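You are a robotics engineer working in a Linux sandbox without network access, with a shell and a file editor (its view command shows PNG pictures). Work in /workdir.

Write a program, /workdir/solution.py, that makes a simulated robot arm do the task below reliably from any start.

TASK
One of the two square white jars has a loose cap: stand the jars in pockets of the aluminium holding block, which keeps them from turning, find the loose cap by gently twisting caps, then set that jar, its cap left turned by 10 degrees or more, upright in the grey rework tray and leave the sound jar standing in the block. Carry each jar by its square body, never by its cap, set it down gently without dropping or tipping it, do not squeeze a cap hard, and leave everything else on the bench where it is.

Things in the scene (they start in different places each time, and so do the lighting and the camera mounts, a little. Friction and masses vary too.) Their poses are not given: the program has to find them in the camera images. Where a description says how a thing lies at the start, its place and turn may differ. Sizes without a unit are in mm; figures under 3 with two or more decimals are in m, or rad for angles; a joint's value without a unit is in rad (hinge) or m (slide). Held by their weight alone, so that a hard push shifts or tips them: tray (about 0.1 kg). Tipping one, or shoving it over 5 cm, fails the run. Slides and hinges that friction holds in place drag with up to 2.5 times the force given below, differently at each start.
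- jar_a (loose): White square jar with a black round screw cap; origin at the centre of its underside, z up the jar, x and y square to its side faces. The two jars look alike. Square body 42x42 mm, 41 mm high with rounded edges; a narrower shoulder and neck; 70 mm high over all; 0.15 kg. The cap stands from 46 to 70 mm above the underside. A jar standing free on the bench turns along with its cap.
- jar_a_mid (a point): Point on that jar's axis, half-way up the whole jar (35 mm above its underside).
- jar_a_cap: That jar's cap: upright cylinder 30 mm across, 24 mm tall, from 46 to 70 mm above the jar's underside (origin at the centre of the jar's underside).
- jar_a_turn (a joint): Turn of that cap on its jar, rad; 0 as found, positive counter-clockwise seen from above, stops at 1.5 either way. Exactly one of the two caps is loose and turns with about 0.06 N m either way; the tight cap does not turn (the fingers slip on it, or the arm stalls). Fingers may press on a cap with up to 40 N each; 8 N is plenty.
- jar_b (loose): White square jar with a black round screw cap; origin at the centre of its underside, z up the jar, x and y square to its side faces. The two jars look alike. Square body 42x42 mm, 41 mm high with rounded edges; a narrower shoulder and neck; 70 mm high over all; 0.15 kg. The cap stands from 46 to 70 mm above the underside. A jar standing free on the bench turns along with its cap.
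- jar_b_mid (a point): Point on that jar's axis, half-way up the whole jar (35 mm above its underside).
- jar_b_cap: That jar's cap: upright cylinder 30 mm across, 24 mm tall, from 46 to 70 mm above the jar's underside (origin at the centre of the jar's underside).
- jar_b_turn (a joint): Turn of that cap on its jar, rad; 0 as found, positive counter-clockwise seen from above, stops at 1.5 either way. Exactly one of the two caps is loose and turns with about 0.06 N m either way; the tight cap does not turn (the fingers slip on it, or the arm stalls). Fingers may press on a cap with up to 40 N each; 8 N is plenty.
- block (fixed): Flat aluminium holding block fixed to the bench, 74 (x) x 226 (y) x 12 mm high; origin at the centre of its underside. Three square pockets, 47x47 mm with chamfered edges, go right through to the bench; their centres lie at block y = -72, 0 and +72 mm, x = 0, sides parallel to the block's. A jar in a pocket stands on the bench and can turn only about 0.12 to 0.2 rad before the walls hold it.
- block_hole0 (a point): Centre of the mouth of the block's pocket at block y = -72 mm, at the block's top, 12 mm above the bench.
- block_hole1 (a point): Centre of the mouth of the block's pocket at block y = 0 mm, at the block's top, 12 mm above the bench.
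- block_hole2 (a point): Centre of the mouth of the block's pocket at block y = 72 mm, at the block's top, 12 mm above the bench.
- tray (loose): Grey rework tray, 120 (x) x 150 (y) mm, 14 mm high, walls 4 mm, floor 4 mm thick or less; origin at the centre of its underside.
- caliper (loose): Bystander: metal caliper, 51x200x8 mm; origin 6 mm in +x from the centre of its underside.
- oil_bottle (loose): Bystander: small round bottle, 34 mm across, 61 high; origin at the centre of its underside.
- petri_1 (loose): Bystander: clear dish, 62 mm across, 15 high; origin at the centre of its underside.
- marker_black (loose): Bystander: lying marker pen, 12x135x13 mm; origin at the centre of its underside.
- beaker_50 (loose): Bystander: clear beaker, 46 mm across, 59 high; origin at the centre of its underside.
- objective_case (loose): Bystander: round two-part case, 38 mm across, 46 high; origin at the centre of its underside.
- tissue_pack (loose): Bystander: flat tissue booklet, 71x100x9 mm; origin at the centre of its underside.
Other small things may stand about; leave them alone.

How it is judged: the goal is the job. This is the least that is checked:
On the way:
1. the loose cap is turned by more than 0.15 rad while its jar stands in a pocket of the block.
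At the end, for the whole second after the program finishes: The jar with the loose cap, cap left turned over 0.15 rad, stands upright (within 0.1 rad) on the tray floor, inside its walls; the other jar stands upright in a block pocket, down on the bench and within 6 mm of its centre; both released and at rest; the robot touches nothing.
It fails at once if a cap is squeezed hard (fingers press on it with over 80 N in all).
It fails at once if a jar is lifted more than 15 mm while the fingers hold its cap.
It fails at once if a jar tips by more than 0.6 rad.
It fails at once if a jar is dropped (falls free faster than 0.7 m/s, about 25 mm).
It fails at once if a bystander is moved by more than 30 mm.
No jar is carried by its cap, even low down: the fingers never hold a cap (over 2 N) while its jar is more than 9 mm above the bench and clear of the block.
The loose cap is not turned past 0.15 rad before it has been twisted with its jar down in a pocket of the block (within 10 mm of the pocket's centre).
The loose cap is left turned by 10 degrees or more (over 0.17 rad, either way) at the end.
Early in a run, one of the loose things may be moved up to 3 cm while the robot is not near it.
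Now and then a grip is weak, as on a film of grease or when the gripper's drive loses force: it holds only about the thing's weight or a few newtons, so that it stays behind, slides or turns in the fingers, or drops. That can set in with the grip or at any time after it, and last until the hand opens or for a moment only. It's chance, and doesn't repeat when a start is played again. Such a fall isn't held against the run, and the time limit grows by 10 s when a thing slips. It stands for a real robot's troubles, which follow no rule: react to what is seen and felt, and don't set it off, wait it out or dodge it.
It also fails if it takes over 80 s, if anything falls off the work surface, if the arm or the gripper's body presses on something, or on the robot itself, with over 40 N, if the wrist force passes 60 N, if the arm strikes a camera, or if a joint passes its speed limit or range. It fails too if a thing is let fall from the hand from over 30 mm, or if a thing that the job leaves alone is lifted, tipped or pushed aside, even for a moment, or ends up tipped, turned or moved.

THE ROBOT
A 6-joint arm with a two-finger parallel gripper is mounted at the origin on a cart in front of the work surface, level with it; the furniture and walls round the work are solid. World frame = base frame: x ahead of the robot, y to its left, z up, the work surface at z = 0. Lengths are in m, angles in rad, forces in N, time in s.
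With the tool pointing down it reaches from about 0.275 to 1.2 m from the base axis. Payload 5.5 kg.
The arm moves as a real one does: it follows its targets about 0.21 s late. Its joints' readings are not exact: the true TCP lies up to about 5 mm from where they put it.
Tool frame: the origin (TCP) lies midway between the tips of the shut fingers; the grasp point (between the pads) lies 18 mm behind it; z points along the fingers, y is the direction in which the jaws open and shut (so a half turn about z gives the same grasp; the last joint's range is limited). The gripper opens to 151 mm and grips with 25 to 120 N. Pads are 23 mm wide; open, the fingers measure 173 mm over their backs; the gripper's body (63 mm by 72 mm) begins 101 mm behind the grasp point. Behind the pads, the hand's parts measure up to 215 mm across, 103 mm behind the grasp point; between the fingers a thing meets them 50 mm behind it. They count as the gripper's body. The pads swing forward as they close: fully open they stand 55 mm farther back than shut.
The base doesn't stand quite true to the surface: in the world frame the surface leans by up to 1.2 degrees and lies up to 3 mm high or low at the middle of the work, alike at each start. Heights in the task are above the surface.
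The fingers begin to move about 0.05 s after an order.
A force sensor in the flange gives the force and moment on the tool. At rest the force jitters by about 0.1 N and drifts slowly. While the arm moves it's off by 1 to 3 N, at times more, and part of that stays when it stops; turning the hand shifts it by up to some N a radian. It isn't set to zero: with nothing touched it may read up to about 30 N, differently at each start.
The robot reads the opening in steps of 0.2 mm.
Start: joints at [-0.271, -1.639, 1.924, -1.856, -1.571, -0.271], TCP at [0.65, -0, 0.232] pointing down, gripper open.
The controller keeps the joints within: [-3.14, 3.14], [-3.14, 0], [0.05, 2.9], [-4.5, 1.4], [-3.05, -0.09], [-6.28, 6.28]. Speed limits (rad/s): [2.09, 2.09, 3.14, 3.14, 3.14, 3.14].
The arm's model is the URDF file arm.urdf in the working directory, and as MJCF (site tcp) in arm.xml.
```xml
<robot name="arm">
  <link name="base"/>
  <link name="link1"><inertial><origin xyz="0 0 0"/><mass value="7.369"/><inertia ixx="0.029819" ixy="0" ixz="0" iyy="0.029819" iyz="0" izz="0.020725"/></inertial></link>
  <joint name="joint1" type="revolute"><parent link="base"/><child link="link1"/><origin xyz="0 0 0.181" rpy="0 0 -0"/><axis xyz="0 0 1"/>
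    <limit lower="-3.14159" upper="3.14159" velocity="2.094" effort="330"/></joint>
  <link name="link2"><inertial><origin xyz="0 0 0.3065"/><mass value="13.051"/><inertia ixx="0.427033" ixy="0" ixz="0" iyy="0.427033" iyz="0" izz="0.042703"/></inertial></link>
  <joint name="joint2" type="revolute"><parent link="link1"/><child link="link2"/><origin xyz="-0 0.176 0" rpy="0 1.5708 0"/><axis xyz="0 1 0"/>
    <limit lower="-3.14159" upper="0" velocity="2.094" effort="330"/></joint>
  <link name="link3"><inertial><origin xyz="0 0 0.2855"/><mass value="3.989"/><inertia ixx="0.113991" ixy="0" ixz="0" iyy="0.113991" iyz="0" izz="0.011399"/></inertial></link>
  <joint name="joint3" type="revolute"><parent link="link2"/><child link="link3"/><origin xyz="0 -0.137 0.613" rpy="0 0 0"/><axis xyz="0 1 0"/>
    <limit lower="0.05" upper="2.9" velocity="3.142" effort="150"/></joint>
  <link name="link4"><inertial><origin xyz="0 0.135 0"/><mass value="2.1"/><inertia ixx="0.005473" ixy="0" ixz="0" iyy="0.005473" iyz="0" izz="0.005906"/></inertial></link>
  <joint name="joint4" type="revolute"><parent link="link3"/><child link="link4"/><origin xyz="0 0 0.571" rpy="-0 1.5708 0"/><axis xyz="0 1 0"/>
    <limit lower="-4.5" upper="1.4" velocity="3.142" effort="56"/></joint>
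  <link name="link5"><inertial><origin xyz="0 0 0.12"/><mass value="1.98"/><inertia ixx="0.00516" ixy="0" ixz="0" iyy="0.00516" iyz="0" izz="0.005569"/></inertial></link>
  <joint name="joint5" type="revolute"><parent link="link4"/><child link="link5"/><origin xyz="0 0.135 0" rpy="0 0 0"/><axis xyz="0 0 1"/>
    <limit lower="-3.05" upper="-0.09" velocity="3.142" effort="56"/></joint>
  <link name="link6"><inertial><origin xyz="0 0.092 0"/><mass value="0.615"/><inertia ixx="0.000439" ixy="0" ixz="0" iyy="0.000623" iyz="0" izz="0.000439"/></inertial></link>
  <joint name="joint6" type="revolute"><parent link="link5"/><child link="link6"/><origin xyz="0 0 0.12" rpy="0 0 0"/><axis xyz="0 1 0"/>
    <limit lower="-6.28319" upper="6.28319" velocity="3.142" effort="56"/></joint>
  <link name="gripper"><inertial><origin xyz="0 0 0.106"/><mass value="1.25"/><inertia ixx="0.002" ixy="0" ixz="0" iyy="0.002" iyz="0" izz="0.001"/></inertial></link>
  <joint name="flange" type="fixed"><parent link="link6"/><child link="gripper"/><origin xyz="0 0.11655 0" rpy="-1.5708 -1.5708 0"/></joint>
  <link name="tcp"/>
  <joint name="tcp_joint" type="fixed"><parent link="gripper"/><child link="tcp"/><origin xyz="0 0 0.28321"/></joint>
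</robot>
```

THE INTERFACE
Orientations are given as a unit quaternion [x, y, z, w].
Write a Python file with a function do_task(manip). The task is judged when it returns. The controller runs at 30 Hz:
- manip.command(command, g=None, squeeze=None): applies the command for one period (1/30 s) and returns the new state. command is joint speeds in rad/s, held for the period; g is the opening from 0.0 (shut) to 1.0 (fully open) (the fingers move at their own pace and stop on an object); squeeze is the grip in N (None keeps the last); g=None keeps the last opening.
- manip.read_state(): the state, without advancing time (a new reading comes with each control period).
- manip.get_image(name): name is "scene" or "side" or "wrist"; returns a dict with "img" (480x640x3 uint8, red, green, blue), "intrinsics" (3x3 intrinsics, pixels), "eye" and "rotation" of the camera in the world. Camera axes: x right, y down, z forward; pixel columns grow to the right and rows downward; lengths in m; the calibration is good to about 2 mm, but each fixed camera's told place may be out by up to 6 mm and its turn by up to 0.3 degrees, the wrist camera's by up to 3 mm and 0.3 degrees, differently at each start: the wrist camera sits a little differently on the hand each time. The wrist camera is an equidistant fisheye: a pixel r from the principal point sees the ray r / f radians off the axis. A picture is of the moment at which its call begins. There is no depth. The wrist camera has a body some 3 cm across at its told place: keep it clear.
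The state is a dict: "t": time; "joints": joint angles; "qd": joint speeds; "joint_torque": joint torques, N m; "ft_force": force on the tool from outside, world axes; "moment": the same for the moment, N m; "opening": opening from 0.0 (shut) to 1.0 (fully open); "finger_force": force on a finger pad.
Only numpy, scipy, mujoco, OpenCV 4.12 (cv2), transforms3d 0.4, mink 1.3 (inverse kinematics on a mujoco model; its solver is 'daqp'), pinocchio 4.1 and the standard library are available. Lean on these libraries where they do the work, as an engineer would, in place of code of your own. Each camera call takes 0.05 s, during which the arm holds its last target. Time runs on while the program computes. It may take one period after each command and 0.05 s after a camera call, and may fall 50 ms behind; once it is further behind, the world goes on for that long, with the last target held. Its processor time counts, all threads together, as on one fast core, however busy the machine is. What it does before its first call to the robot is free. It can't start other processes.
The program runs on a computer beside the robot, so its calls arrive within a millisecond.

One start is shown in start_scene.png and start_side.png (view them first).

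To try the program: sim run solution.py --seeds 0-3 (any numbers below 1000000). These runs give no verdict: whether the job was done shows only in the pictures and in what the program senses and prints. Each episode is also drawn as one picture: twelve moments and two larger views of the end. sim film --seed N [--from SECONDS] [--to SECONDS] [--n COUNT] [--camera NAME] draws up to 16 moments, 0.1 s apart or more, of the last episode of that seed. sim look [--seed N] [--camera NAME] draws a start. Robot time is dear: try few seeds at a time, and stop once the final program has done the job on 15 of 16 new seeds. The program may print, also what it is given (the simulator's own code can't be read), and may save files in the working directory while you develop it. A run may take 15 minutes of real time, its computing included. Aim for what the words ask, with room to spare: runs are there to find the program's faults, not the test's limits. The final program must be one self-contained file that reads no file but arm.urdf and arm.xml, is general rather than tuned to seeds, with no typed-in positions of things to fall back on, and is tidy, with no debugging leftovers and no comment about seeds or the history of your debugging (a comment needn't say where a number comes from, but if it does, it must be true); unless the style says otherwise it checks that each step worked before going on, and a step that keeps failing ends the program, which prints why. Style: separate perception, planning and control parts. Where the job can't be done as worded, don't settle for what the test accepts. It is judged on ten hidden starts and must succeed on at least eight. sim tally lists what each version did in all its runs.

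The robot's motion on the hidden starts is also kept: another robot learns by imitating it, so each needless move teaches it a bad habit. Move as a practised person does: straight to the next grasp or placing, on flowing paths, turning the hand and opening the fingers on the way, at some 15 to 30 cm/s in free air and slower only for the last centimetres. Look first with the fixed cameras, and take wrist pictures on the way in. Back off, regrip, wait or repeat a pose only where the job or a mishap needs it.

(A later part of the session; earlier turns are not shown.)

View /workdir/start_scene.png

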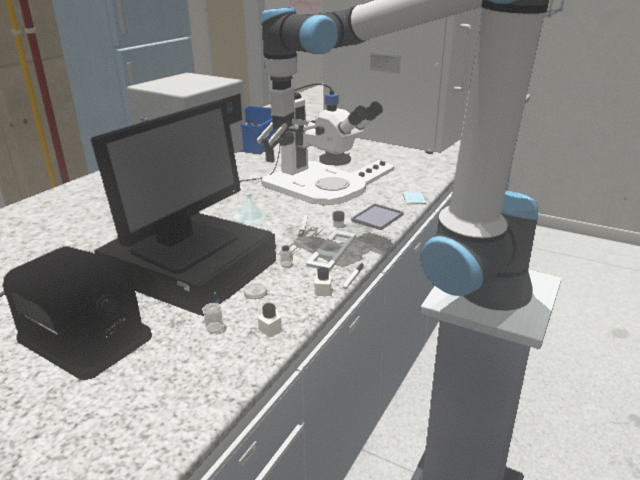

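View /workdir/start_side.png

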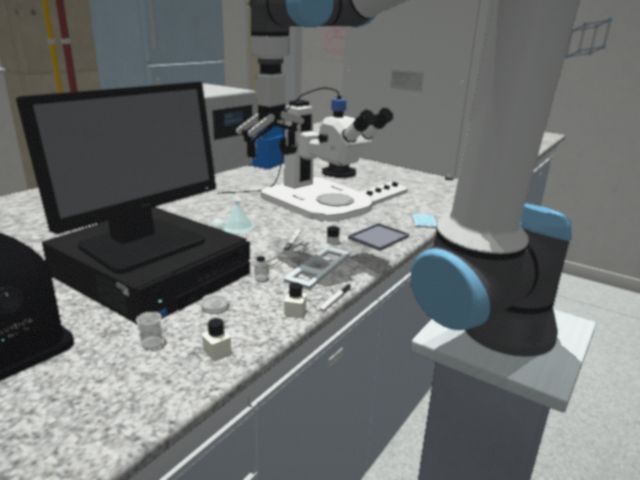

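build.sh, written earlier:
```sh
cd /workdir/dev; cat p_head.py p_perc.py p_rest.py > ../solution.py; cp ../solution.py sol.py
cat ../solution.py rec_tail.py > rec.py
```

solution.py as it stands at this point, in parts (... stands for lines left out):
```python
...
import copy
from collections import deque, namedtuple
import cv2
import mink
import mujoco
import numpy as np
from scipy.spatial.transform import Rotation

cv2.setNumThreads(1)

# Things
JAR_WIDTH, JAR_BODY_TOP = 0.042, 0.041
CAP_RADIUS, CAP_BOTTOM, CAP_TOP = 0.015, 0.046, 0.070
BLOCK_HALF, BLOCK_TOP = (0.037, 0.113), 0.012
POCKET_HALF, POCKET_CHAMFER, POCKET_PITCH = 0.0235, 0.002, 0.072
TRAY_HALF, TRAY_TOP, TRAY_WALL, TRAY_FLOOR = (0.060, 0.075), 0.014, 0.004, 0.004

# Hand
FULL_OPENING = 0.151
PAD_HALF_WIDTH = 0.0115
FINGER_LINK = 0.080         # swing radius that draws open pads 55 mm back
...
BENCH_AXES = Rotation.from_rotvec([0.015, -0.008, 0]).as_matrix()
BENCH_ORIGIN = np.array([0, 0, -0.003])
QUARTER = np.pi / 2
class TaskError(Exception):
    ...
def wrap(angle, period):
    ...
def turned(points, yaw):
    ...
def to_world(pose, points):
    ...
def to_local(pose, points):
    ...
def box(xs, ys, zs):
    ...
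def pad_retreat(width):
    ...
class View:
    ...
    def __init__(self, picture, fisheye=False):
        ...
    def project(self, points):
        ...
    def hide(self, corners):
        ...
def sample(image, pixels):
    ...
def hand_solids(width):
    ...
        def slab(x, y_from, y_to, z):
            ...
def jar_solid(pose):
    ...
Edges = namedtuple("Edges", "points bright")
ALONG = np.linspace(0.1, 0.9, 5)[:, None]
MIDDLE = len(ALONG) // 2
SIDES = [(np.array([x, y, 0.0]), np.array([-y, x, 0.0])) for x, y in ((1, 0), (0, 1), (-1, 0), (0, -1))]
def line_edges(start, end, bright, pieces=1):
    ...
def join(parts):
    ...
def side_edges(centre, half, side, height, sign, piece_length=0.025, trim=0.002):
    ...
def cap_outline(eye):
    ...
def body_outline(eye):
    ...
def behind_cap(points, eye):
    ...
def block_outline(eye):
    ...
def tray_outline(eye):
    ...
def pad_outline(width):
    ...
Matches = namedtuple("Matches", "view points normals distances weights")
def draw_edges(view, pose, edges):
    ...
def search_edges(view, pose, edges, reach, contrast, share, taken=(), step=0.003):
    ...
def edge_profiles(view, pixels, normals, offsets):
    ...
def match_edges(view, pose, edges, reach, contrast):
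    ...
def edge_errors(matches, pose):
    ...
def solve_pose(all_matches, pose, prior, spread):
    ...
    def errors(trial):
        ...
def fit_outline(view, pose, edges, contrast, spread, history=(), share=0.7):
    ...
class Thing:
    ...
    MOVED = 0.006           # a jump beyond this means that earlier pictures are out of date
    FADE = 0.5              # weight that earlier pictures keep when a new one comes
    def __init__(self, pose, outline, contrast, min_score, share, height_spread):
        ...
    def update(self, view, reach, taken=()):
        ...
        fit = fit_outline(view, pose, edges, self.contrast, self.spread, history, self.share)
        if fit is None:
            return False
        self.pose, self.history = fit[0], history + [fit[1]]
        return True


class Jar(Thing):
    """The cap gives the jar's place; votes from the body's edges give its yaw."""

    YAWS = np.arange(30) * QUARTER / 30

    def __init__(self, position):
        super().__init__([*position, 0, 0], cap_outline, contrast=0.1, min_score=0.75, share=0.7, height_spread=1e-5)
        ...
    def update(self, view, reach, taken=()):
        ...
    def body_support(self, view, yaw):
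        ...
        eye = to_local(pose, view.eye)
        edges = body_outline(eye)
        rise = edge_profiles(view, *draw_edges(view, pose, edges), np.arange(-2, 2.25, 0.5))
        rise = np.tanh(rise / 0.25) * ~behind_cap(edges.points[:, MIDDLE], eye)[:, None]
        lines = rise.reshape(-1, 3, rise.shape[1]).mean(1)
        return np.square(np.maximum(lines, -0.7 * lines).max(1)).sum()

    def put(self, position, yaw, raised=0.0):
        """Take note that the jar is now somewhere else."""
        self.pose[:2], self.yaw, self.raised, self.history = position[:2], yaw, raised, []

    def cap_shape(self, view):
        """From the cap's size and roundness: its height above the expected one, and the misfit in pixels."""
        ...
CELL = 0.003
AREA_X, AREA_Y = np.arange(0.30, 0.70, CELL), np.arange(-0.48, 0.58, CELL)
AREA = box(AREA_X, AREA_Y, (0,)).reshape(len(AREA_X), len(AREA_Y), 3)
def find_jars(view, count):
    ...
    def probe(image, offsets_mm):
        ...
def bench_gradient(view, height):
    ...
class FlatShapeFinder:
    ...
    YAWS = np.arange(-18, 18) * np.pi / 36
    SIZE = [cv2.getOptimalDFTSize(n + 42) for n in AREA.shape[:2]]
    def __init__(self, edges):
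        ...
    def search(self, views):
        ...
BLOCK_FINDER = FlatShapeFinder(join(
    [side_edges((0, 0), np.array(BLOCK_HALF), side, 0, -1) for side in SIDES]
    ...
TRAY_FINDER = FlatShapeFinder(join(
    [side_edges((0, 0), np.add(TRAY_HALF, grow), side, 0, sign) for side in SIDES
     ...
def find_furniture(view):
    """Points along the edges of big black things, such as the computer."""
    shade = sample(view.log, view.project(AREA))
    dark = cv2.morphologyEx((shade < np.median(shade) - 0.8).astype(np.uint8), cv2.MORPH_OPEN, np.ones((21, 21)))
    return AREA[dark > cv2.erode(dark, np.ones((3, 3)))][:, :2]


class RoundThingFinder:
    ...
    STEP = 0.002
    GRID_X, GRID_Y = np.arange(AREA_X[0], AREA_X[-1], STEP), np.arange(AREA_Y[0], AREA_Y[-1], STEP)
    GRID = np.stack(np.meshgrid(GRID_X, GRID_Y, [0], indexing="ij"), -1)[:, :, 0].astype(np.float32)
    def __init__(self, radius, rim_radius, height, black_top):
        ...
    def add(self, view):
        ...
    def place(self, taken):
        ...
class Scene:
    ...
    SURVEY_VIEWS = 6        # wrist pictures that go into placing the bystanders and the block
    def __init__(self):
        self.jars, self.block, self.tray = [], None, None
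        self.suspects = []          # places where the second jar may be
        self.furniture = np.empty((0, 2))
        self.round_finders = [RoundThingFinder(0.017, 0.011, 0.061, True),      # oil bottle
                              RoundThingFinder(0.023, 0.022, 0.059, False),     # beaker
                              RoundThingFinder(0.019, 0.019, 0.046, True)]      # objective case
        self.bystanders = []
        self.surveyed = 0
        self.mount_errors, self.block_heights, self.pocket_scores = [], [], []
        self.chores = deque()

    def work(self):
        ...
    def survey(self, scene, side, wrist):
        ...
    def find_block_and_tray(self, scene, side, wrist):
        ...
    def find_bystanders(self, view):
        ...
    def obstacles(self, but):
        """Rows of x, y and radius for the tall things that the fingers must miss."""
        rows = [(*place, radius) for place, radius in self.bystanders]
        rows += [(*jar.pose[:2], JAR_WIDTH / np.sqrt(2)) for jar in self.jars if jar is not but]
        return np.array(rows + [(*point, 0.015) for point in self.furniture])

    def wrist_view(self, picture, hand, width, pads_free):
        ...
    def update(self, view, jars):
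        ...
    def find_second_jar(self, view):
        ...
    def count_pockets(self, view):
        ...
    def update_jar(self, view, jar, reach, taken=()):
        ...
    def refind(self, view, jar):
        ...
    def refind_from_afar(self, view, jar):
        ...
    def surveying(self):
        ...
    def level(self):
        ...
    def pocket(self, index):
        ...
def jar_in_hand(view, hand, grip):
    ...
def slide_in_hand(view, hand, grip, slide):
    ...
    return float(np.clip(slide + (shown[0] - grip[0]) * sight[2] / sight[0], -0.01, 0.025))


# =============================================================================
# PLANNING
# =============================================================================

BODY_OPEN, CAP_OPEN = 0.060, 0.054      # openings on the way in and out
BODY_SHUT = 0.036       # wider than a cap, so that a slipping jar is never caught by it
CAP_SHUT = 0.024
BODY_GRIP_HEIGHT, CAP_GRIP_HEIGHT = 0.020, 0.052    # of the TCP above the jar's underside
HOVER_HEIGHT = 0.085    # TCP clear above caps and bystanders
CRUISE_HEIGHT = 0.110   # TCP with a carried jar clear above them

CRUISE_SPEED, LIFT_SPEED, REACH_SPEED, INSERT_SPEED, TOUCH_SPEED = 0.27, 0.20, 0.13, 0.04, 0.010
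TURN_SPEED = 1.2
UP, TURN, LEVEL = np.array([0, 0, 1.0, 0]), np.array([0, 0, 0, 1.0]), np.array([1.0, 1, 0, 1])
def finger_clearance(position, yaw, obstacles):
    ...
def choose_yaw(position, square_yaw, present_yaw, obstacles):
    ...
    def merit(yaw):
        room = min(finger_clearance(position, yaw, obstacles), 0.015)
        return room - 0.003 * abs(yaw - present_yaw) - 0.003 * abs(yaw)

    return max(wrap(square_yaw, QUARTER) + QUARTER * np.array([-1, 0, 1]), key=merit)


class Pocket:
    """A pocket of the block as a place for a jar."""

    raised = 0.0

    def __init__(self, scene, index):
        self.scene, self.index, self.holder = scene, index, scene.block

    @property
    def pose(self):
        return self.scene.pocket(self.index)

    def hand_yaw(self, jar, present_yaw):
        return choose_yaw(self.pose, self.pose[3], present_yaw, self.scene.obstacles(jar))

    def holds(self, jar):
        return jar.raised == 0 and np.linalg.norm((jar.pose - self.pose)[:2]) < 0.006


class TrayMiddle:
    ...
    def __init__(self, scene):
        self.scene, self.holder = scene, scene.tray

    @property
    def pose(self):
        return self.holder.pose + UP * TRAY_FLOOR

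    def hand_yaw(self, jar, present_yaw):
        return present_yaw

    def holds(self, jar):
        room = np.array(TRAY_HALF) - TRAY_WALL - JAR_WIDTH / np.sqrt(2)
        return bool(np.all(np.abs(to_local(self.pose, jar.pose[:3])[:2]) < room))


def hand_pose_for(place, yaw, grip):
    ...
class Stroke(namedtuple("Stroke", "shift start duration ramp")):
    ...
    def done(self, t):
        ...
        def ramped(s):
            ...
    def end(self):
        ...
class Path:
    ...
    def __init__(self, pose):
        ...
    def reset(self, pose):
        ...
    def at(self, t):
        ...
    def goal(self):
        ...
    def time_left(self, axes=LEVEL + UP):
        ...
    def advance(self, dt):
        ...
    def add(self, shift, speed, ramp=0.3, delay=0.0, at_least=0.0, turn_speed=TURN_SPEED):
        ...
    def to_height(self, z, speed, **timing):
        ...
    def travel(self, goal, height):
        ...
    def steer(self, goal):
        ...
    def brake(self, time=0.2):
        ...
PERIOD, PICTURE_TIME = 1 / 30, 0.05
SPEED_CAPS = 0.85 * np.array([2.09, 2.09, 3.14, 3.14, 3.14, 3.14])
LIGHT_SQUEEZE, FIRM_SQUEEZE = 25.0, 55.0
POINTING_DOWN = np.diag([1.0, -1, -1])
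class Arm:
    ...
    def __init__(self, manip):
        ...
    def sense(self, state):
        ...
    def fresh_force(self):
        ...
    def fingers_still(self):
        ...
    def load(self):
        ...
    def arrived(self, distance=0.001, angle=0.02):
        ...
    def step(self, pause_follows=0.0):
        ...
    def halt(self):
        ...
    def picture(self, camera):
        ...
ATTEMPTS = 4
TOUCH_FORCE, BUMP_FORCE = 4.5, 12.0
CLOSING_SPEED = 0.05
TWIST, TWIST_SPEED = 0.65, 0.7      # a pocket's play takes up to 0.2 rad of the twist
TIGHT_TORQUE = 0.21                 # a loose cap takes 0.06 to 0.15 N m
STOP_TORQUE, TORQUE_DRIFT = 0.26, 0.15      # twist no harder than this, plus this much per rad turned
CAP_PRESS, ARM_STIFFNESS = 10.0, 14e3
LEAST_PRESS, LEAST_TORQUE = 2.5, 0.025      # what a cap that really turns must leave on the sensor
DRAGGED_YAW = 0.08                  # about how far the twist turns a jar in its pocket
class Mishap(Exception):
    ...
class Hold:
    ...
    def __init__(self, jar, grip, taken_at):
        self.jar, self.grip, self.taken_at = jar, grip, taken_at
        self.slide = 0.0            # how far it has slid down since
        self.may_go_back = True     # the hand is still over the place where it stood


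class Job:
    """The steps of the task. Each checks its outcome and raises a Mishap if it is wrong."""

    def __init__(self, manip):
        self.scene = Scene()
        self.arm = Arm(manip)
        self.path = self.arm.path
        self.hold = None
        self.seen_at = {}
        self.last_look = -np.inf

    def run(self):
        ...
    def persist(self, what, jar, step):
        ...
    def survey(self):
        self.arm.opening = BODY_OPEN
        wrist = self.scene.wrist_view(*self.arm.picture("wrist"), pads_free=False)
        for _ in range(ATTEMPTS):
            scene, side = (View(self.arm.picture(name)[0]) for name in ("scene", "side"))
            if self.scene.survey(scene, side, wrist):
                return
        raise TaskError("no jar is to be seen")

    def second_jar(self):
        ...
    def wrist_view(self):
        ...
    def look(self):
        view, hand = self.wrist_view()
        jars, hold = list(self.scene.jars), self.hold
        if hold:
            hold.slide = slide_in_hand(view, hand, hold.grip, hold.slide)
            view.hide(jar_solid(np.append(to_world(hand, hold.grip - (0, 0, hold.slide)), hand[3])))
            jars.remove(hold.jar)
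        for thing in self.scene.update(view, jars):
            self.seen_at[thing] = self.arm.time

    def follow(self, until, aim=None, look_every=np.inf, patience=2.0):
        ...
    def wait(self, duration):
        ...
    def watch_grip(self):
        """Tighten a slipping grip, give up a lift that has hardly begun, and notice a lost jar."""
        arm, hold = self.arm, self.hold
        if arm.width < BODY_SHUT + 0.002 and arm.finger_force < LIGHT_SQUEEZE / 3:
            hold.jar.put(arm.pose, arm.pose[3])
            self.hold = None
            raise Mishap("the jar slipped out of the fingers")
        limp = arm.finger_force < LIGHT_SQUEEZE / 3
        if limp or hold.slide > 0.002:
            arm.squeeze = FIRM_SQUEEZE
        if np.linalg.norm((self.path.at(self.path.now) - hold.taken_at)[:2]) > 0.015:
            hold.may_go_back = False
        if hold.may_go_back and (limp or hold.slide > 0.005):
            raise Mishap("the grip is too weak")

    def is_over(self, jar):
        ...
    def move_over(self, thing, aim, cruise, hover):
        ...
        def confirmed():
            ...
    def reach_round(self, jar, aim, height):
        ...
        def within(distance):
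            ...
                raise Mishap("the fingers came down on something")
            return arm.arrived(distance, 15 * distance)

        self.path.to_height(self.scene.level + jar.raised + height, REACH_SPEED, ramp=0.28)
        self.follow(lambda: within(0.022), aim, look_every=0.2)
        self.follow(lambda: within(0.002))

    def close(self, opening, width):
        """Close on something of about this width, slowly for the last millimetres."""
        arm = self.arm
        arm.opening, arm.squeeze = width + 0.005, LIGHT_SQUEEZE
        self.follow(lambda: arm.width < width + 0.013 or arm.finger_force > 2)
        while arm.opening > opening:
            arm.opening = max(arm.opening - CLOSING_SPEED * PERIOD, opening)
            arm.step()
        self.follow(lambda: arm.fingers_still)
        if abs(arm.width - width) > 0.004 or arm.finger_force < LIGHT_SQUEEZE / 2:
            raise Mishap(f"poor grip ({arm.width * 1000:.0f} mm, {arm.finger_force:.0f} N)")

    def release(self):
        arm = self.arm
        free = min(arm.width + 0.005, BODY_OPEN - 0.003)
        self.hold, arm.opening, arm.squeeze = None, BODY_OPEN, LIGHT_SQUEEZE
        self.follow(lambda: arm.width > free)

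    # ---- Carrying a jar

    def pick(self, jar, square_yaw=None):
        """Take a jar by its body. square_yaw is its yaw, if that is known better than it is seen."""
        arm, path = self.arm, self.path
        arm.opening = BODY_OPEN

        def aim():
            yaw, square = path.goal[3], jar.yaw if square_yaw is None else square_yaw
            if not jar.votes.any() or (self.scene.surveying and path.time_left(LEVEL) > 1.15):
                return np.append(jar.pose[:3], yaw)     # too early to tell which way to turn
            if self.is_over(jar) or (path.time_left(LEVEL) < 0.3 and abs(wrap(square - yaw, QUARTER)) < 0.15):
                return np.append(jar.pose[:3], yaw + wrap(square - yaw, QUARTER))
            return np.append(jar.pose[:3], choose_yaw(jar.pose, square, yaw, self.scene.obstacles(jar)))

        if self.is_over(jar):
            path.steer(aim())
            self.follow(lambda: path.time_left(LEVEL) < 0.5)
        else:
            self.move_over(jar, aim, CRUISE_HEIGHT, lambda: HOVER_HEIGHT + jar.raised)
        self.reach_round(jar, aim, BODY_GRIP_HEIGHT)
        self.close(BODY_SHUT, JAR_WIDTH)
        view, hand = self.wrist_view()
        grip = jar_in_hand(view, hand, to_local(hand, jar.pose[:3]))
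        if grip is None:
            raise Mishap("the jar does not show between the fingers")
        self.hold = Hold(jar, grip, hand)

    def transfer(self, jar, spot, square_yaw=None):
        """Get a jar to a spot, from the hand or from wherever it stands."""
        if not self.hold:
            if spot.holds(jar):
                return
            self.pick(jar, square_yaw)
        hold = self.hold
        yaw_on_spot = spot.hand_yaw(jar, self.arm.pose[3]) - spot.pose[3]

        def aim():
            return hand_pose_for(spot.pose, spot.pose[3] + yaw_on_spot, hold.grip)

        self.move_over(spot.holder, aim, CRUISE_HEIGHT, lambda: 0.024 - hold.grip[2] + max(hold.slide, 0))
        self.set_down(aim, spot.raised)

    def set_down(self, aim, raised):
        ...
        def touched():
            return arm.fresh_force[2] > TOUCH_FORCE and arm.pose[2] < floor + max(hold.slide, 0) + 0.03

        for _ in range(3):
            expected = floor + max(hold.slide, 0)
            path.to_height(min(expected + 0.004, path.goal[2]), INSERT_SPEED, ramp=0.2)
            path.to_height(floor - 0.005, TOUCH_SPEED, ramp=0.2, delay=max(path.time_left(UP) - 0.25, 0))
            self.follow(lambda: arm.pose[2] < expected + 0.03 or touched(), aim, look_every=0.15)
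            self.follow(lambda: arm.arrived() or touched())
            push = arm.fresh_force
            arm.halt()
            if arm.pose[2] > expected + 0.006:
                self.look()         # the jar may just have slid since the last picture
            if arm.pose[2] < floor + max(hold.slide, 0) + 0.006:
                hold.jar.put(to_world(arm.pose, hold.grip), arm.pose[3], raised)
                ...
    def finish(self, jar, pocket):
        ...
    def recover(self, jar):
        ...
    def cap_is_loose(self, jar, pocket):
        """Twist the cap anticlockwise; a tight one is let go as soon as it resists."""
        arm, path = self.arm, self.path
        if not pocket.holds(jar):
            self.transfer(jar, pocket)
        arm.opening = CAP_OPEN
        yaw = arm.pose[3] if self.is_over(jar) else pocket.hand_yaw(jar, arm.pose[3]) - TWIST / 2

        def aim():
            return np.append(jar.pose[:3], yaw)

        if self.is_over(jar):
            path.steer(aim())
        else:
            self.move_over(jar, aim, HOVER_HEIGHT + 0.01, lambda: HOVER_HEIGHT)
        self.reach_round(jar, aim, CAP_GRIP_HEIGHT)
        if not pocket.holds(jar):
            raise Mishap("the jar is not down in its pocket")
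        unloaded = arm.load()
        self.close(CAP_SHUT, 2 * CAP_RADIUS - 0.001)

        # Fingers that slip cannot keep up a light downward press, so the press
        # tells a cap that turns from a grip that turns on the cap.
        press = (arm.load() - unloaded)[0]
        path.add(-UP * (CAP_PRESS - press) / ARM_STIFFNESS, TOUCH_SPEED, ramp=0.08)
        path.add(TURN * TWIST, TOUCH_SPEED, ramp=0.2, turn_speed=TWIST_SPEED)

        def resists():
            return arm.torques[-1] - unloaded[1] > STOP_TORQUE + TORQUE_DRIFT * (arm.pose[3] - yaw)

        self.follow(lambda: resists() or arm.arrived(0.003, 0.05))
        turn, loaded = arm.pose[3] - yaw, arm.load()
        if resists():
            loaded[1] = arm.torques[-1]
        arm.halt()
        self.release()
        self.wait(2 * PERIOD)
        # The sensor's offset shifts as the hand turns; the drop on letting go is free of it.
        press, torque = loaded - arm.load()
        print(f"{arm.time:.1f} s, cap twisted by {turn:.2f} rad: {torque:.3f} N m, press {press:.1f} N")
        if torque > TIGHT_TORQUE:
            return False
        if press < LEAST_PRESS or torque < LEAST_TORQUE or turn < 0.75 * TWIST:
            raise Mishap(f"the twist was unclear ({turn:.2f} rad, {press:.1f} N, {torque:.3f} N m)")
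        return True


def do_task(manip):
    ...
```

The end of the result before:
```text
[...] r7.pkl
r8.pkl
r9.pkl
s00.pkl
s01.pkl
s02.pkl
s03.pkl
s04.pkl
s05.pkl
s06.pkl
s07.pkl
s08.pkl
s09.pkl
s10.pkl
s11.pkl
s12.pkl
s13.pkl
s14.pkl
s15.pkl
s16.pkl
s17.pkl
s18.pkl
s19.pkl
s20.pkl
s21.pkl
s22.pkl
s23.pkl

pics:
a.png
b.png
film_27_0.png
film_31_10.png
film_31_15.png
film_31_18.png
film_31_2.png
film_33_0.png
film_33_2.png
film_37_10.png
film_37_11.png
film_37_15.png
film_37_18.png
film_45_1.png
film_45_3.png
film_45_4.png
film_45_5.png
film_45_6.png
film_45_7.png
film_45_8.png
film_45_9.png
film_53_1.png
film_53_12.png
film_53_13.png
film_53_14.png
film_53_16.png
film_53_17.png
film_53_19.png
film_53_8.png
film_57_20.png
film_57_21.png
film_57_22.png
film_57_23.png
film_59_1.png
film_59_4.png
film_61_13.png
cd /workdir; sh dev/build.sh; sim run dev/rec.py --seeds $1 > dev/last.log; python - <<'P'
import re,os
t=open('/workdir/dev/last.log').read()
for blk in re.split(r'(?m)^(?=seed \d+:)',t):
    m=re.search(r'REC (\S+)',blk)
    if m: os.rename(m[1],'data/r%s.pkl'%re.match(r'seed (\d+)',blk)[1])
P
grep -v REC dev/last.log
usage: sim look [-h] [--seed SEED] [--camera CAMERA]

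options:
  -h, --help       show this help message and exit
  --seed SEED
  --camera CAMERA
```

```bash
cd /workdir; cat dev/rec.py | tail -40; cat > dev/pc.py <<'E'
import sys,pickle,numpy as np,cv2
sys.path.insert(0,'/workdir')
import os; os.chdir('/workdir')
from solution import *
d=pickle.load(open('data/s18.pkl','rb'))
print(type(d), d.keys() if isinstance(d,dict) else len(d))
E
python dev/pc.py; sed -n 1,30p dev/replay.py
```

```text
        turn, loaded = arm.pose[3] - yaw, arm.load()
        if resists():
            loaded[1] = arm.torques[-1]
        arm.halt()
        self.release()
        self.wait(2 * PERIOD)
        # The sensor's offset shifts as the hand turns; the drop on letting go is free of it.
        press, torque = loaded - arm.load()
        print(f"{arm.time:.1f} s, cap twisted by {turn:.2f} rad: {torque:.3f} N m, press {press:.1f} N")
        if torque > TIGHT_TORQUE:
            return False
        if press < LEAST_PRESS or torque < LEAST_TORQUE or turn < 0.75 * TWIST:
            raise Mishap(f"the twist was unclear ({turn:.2f} rad, {press:.1f} N, {torque:.3f} N m)")
        return True


def do_task(manip):
    try:
        Job(manip).run()
        print("Done: the jar with the loose cap stands in the tray.")
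    except TaskError as error:
        print("Stopped:", error)

# ---- development recorder
import pickle, hashlib, traceback
_inner = do_task
class _Rec:
    def __init__(s, m): s.m=m; s.log=[]; s.ims=[]; s.last=None
    def read_state(s): s.last=s.m.read_state(); return s.last
    def command(s, v, g=None, squeeze=None):
        s.last=s.m.command(v,g=g,squeeze=squeeze); s.log.append((s.last,np.array(v),g)); return s.last
    def get_image(s,n):
        p=s.m.get_image(n); s.ims.append((n,s.last,p)); return p
def do_task(manip):
    r=_Rec(manip)
    try: _inner(r)
    except Exception: traceback.print_exc(file=__import__('sys').stdout)
    eye=[p for n,_,p in r.ims if n=='scene'][0]['eye']
    name='data/run_%s.pkl'%hashlib.md5(eye.tobytes()).hexdigest()[:6]
    pickle.dump((r.log,r.ims),open(name,'wb')); print('REC',name)
<class 'dict'> dict_keys(['scene', 'side', 'wrist', 'state'])
# replay a recorded run's sensor stream through the current program
import sys,pickle,numpy as np,cv2,sol
class Done(Exception): pass
class M:
    def __init__(s,seed): s.log,s.ims=pickle.load(open('/workdir/data/r%s.pkl'%seed,'rb')); s.i=0; s.j=0
    def read_state(s): return dict(s.log[0][0],t=0.0)
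    def command(s,v,g=None,squeeze=None):
        if s.i>=len(s.log): raise Done
        s.i+=1; return s.log[s.i-1][0]
    def get_image(s,n): s.j+=1; return s.ims[s.j-1][2]
```

```bash
cd /workdir; cat > dev/pc.py <<'E'
import sys,pickle,numpy as np,cv2
sys.path.insert(0,'/workdir')
import os; os.chdir('/workdir')
from solution import *
log,ims=pickle.load(open('data/r18.pkl','rb'))
W=[(st['t'],p) for n,st,p in ims if n=='wrist']
for t,p in W: print(round(t,1),p['eye'].round(3),end=';')
d=pickle.load(open('data/s18.pkl','rb'))
out=[]
for v,img in [(View(d['scene']),d['scene']['img']),(View(d['side']),d['side']['img']),(View(d['wrist'],True),d['wrist']['img'])]:
    im=cv2.resize((255*(img/255.)**.5).astype(np.uint8),None,fx=3,fy=3,interpolation=cv2.INTER_CUBIC)
    for x,z,c in [(.606,0,(255,0,0)),(.62,0,(0,255,0)),(.606,.09,(255,0,0)),(.62,.09,(0,255,0))]:
        P=v.project(np.array([(x,y,z) for y in np.arange(.16,.48,.01)]))*3+1
        for q in P: cv2.circle(im,tuple(int(a) for a in q),1,c,-1)
    c=v.project(np.array([.62,.32,.04]))*3
    x0=int(np.clip(c[0]-330,0,1920-660));y0=int(np.clip(c[1]-300,0,1440-600))
    out.append(im[y0:y0+600,x0:x0+660])
    print(v.eye)
cv2.imwrite('pics/a.png',np.hstack(out)[...,::-1])
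E
python dev/pc.py
```

View /workdir/pics/a.png

```text
0.0 [0.737 0.014 0.455];0.3 [0.736 0.011 0.456];0.6 [0.729 0.018 0.454];1.0 [0.683 0.073 0.439];1.3 [0.626 0.147 0.419];1.7 [0.608 0.221 0.399];2.0 [0.608 0.299 0.379];2.4 [0.6   0.401 0.359];2.6 [0.585 0.465 0.348];2.9 [0.57  0.495 0.339];3.2 [0.567 0.499 0.311];3.5 [0.567 0.5   0.273];4.2 [0.566 0.5   0.254];4.5 [0.566 0.5   0.259];4.9 [0.566 0.499 0.303];5.2 [0.566 0.499 0.306];5.5 [0.566 0.499 0.281];6.2 [0.566 0.5   0.253];6.6 [0.566 0.5   0.259];6.9 [0.567 0.494 0.312];7.3 [0.583 0.427 0.34 ];7.6 [0.603 0.313 0.341];7.9 [0.613 0.229 0.339];8.1 [0.616 0.177 0.333];8.4 [0.618 0.165 0.302];9.6 [0.619 0.166 0.248];10.0 [0.619 0.165 0.26 ];10.3 [0.611 0.17  0.316];10.7 [0.55  0.21  0.338];10.9 [0.502 0.24  0.338];11.2 [0.484 0.251 0.326];11.6 [0.483 0.252 0.295];12.4 [0.483 0.252 0.249];12.8 [0.483 0.252 0.255];13.1 [0.485 0.247 0.307];13.5 [0.516 0.194 0.336];13.8 [0.565 0.107 0.337];14.1 [0.596 0.049 0.336];14.4 [0.612 0.021 0.312];14.7 [0.614 0.019 0.28 ];15.8 [0.614 0.02  0.246];16.1 [0.615 0.02  0.252];17.6 [0.613 0.031 0.279];17.9 [0.614 0.028 0.286];18.3 [0.615 0.038 0.315];18.6 [0.619 0.091 0.322];18.9 [0.619 0.124 0.323];19.2 [0.618 0.135 0.318];21.6 [0.613 0.189 0.281];21.9 [0.616 0.181 0.275];22.7 [0.619 0.172 0.249];23.1 [0.618 0.172 0.255];23.4 [0.618 0.167 0.307];23.8 [0.608 0.111 0.336];24.1 [0.592 0.021 0.336];24.4 [ 0.576 -0.073  0.335];24.8 [ 0.559 -0.166  0.333];25.1 [ 0.55  -0.217  0.332];25.4 [ 0.546 -0.232  0.308];25.6 [ 0.546 -0.232  0.276];26.6 [ 0.546 -0.235  0.246];27.0 [ 0.546 -0.236  0.267];27.4 [ 0.546 -0.237  0.323];[-0.16972442  1.31020901  0.83068423]
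[-0.17911197  0.98530126  0.62203023]
[0.74098989 0.02077831 0.45191949]
```

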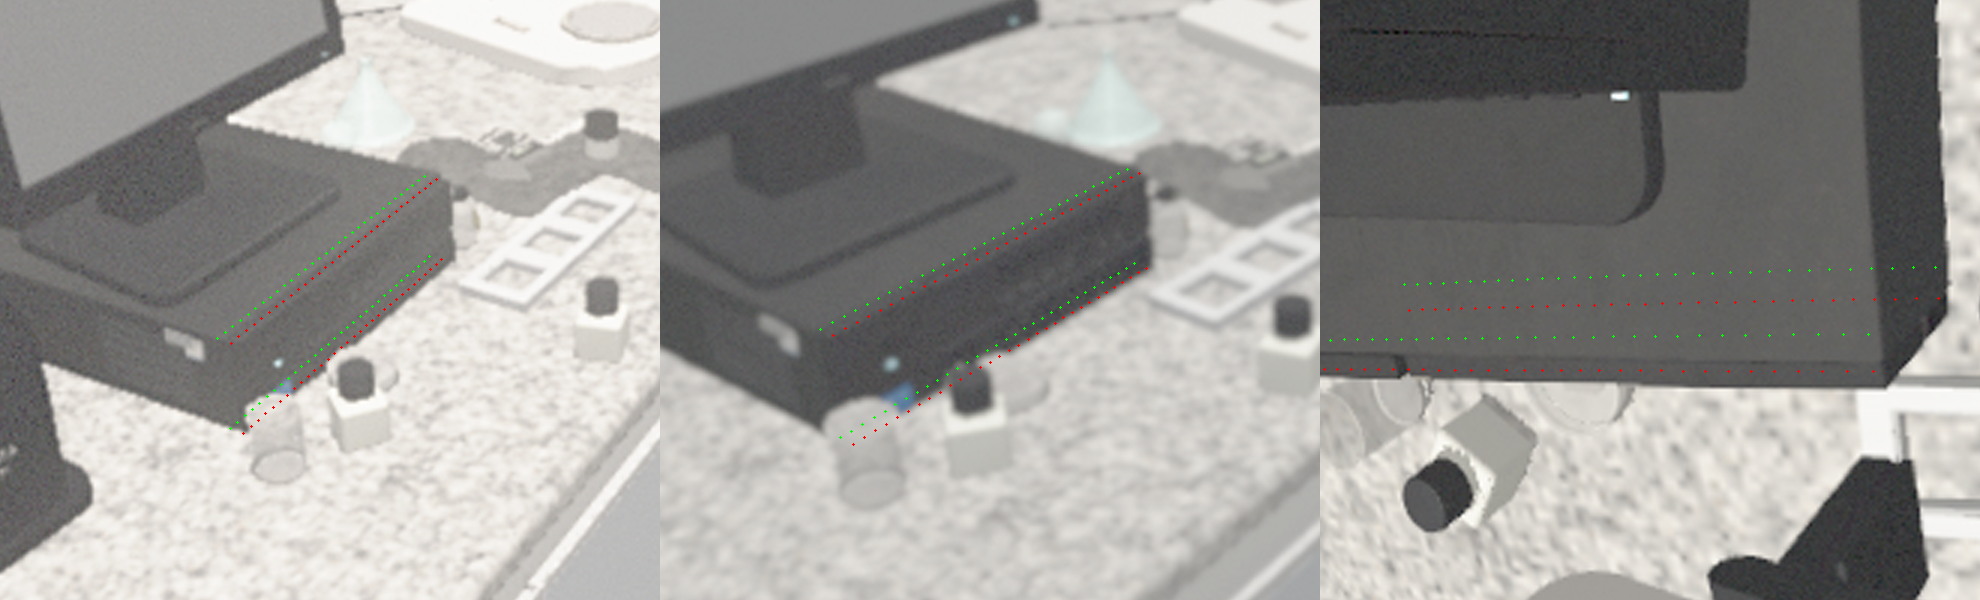

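```bash
cd /workdir; cp solution.py dev/sol_3b89.py; cp dev/p_perc.py dev/p_perc.bak; cp dev/p_rest.py dev/p_rest.bak
python - <<'E'
def sub(s,a,b):
    assert s.count(a)==1,(s.count(a),a); return s.replace(a,b)
p=open('dev/p_perc.py').read()
a=p.index('class Jar(Thing):'); b=p.index('    def put(self, position')
p=p[:a]+'''BODY_YAWS = np.arange(30) * QUARTER / 30


def body_votes(view, pose):
    """How well straight edges in the picture line up with a jar's body at each of BODY_YAWS on from this pose."""
    def support(trial):
        eye = to_local(trial, view.eye)
        edges = body_outline(eye)
        rise = edge_profiles(view, *draw_edges(view, trial, edges), np.arange(-2, 2.25, 0.5))
        rise = np.tanh(rise / 0.25) * ~behind_cap(edges.points[:, MIDDLE], eye)[:, None]
        lines = rise.reshape(-1, 3, rise.shape[1]).mean(1)
        return np.square(np.maximum(lines, -0.7 * lines).max(1)).sum()

    return np.array([support(pose + (0, 0, 0, yaw)) for yaw in BODY_YAWS])


def winning_yaw(votes):
    smooth = 2 * votes + np.roll(votes, 1) + np.roll(votes, -1)
    best = smooth.argmax()
    before, top, after = smooth[best - 1], smooth[best], smooth[(best + 1) % len(smooth)]
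    return BODY_YAWS[best] + BODY_YAWS[1] * 0.5 * (before - after) / min(before - 2 * top + after, -1e-6)


class Jar(Thing):
    """The cap gives the jar's place; votes from the body's edges give its yaw."""

    def __init__(self, position):
        super().__init__([*position, 0, 0], cap_outline, contrast=0.1, min_score=0.75, share=0.7, height_spread=1e-5)
        self.votes = np.zeros(len(BODY_YAWS))
        self.yaw = 0.0

    def update(self, view, reach, taken=()):
        if not super().update(view, reach, taken):
            return False
        votes = body_votes(view, np.append(self.pose[:3], 0))
        self.votes = votes + (0.8 * self.votes if len(self.history) > 1 else 0)
        self.yaw = winning_yaw(self.votes)
        return True

'''+p[b:]
p=sub(p,'''    """Points along the edges of big black things, such as the computer."""''','''    """Rows of x, y and a margin along the edges of big black things, such as the computer."""''')
p=sub(p,"    return AREA[dark > cv2.erode(dark, np.ones((3, 3)))][:, :2]","    return AREA[dark > cv2.erode(dark, np.ones((3, 3)))] + (0, 0, 0.015)")
p=sub(p,"self.furniture = np.empty((0, 2))","self.furniture = np.empty((0, 3))")
p=sub(p,"return np.array(rows + [(*point, 0.015) for point in self.furniture])","return np.vstack(rows + [self.furniture])")
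open('dev/p_perc.py','w').write(p)

r=open('dev/p_rest.py').read()
r=sub(r,"BODY_OPEN, CAP_OPEN = 0.060, 0.054      # openings on the way in and out",
"BODY_OPEN, CORNER_OPEN = 0.060, 0.072       # openings on the way in and out, square to a jar or askew")
r=sub(r,'''class Pocket:
''','''def is_cramped(position, yaw, furniture):
    return finger_clearance(position, yaw, furniture) < 0.005


def roomiest_yaw(position, present_yaw, obstacles):
    """The hand's yaw with most room for the fingers, whichever way the jar is turned."""
    return max(np.linspace(-QUARTER, QUARTER, 37),
               key=lambda yaw: finger_clearance(position, yaw, obstacles) - 0.002 * abs(yaw - present_yaw))


class Pocket:
''')
r=sub(r,'''    def hand_yaw(self, jar, present_yaw):
        return choose_yaw(self.pose, self.pose[3], present_yaw''','''    def hand_yaw(self, jar, present_yaw, skew=0.0):
        return choose_yaw(self.pose, self.pose[3] - skew, present_yaw''')
r=sub(r,'''    def hand_yaw(self, jar, present_yaw):
        return present_yaw''','''    def hand_yaw(self, jar, present_yaw, skew=0.0):
        return present_yaw''')
r=sub(r,'''        self.may_go_back = True     # the hand is still over the place where it stood
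''','''        self.may_go_back = True     # the hand is still over the place where it stood
        self.skew = 0.0             # its yaw against the hand's, if it is held by its corners
        self.votes = np.zeros(len(BODY_YAWS))

    def pose(self, hand):
        return np.append(to_world(hand, self.grip - (0, 0, self.slide)), hand[3] + self.skew)

    def see_skew(self, view, hand, width):
        if width < JAR_WIDTH + 0.002:
            seen = 0.0              # the pads lie flat on its faces
        else:
            self.votes = 0.5 * self.votes + body_votes(view, np.append(self.pose(hand)[:3], hand[3]))
            seen = winning_yaw(self.votes)
        self.skew += wrap(seen - self.skew, QUARTER)
''')
r=sub(r,'''        self.hold = None
        self.seen_at = {}''','''        self.hold = None
        self.askew = False          # the last jar had to be taken without regard to its faces
        self.seen_at = {}''')
r=sub(r,'''            view.hide(jar_solid(np.append(to_world(hand, hold.grip - (0, 0, hold.slide)), hand[3])))
''','''            if self.askew:
                hold.see_skew(view, hand, self.arm.width)
            view.hide(jar_solid(hold.pose(hand)))
''')
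r=sub(r,"hold.jar.put(arm.pose, arm.pose[3])","hold.jar.put(arm.pose, arm.pose[3] + hold.skew)")
r=sub(r,'''    def close(self, opening, width):
        """Close on something of about this width, slowly for the last millimetres."""
        arm = self.arm
        arm.opening, arm.squeeze = width + 0.005, LIGHT_SQUEEZE
        self.follow(lambda: arm.width < width + 0.013 or arm.finger_force > 2)
''','''    def close(self, opening, narrowest, widest):
        """Close on something whose width lies in about this range, slowly for the last millimetres."""
        arm = self.arm
        arm.opening, arm.squeeze = widest + 0.005, LIGHT_SQUEEZE
        self.follow(lambda: arm.width < widest + 0.013 or arm.finger_force > 2)
''')
r=sub(r,"if abs(arm.width - width) > 0.004 or arm.finger_force","if not narrowest - 0.004 < arm.width < widest + 0.004 or arm.finger_force")
r=sub(r,'''    def release(self):
        arm = self.arm
        free = min(arm.width + 0.005, BODY_OPEN - 0.003)
        self.hold, arm.opening, arm.squeeze = None, BODY_OPEN, LIGHT_SQUEEZE
''','''    def open_fingers(self):
        self.arm.opening = CORNER_OPEN if self.askew else BODY_OPEN

    def release(self):
        arm = self.arm
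        self.hold, arm.squeeze = None, LIGHT_SQUEEZE
        self.open_fingers()
        free = min(arm.width + 0.005, arm.opening - 0.003)
''')
a=r.index("    def pick(self"); b=r.index("        if self.is_over(jar):\n            path.steer(aim())\n            self.follow(lambda: path.time_left(LEVEL) < 0.5)")
r=r[:a]+'''    def pick(self, jar, square_yaw=None):
        """Take a jar by its body. square_yaw is its yaw, if that is known better than it is seen.

        The pads go flat on its faces, unless the furniture leaves no room for that.
        """
        arm, path, scene = self.arm, self.path, self.scene

        def face_yaw():
            yaw, square = path.goal[3], jar.yaw if square_yaw is None else square_yaw
            if self.is_over(jar) or (path.time_left(LEVEL) < 0.3 and abs(wrap(square - yaw, QUARTER)) < 0.15):
                return yaw + wrap(square - yaw, QUARTER)
            return choose_yaw(jar.pose, square, yaw, scene.obstacles(jar))

        def aim():
            if not jar.votes.any() or (scene.surveying and path.time_left(LEVEL) > 1.15):
                return np.append(jar.pose[:3], path.goal[3])    # too early to tell which way to turn
            yaw = face_yaw()
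            self.askew = is_cramped(jar.pose, yaw, scene.furniture)
            self.open_fingers()
            if self.askew:
                yaw = roomiest_yaw(jar.pose, path.goal[3], scene.obstacles(jar))
            return np.append(jar.pose[:3], yaw)

'''+r[b:]
r=sub(r,"self.close(BODY_SHUT, JAR_WIDTH)","self.close(BODY_SHUT, JAR_WIDTH, JAR_DIAGONAL if self.askew else JAR_WIDTH)")
r=sub(r,'''        self.hold = Hold(jar, grip, hand)
''','''        self.hold = Hold(jar, grip, hand)
        if self.askew:
            self.hold.see_skew(view, hand, arm.width)
''')
r=sub(r,'''        yaw_on_spot = spot.hand_yaw(jar, self.arm.pose[3]) - spot.pose[3]
''','''        yaw_on_spot = spot.hand_yaw(jar, self.arm.pose[3], hold.skew) + hold.skew - spot.pose[3]
''')
r=sub(r,"spot.pose[3] + yaw_on_spot, hold.grip)","spot.pose[3] + yaw_on_spot - hold.skew, hold.grip)")
r=sub(r,"hold.jar.put(to_world(arm.pose, hold.grip), arm.pose[3], raised)","hold.jar.put(to_world(arm.pose, hold.grip), arm.pose[3] + hold.skew, raised)")
r=sub(r,"        arm.opening = CAP_OPEN\n","")
r=sub(r,"self.close(CAP_SHUT, 2 * CAP_RADIUS - 0.001)","self.close(CAP_SHUT, 2 * CAP_RADIUS - 0.001, 2 * CAP_RADIUS - 0.001)")
r=sub(r,"        self.arm.opening = BODY_OPEN\n        wrist","        self.open_fingers()\n        wrist")
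r=sub(r,"JAR_WIDTH / np.sqrt(2)","JAR_DIAGONAL / 2")
open('dev/p_rest.py','w').write(r)
h=open('dev/p_head.py').read()
h=sub(h,"JAR_WIDTH, JAR_BODY_TOP = 0.042, 0.041\n","JAR_WIDTH, JAR_BODY_TOP = 0.042, 0.041\nJAR_DIAGONAL = JAR_WIDTH * np.sqrt(2)\n")
open('dev/p_head.py','w').write(h)
p=open('dev/p_perc.py').read()
p=sub(p,"JAR_WIDTH / np.sqrt(2)","JAR_DIAGONAL / 2")
open('dev/p_perc.py','w').write(p)
E
cat dev/build.sh; grep -n "CAP_OPEN\|YAWS" dev/p_*.py
```

```text
cd /workdir/dev; cat p_head.py p_perc.py p_rest.py > ../solution.py; cp ../solution.py sol.py
cat ../solution.py rec_tail.py > rec.py
dev/p_perc.py:264:BODY_YAWS = np.arange(30) * QUARTER / 30
dev/p_perc.py:268:    """How well straight edges in the picture line up with a jar's body at each of BODY_YAWS on from this pose."""
dev/p_perc.py:277:    return np.array([support(pose + (0, 0, 0, yaw)) for yaw in BODY_YAWS])
dev/p_perc.py:284:    return BODY_YAWS[best] + BODY_YAWS[1] * 0.5 * (before - after) / min(before - 2 * top + after, -1e-6)
dev/p_perc.py:292:        self.votes = np.zeros(len(BODY_YAWS))
dev/p_perc.py:365:    YAWS = np.arange(-18, 18) * np.pi / 36
dev/p_perc.py:370:        for yaw in self.YAWS:
dev/p_perc.py:387:        for index, (yaw, kernels) in enumerate(zip(self.YAWS, self.spectra)):
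dev/p_rest.py:283:        self.votes = np.zeros(len(BODY_YAWS))
```

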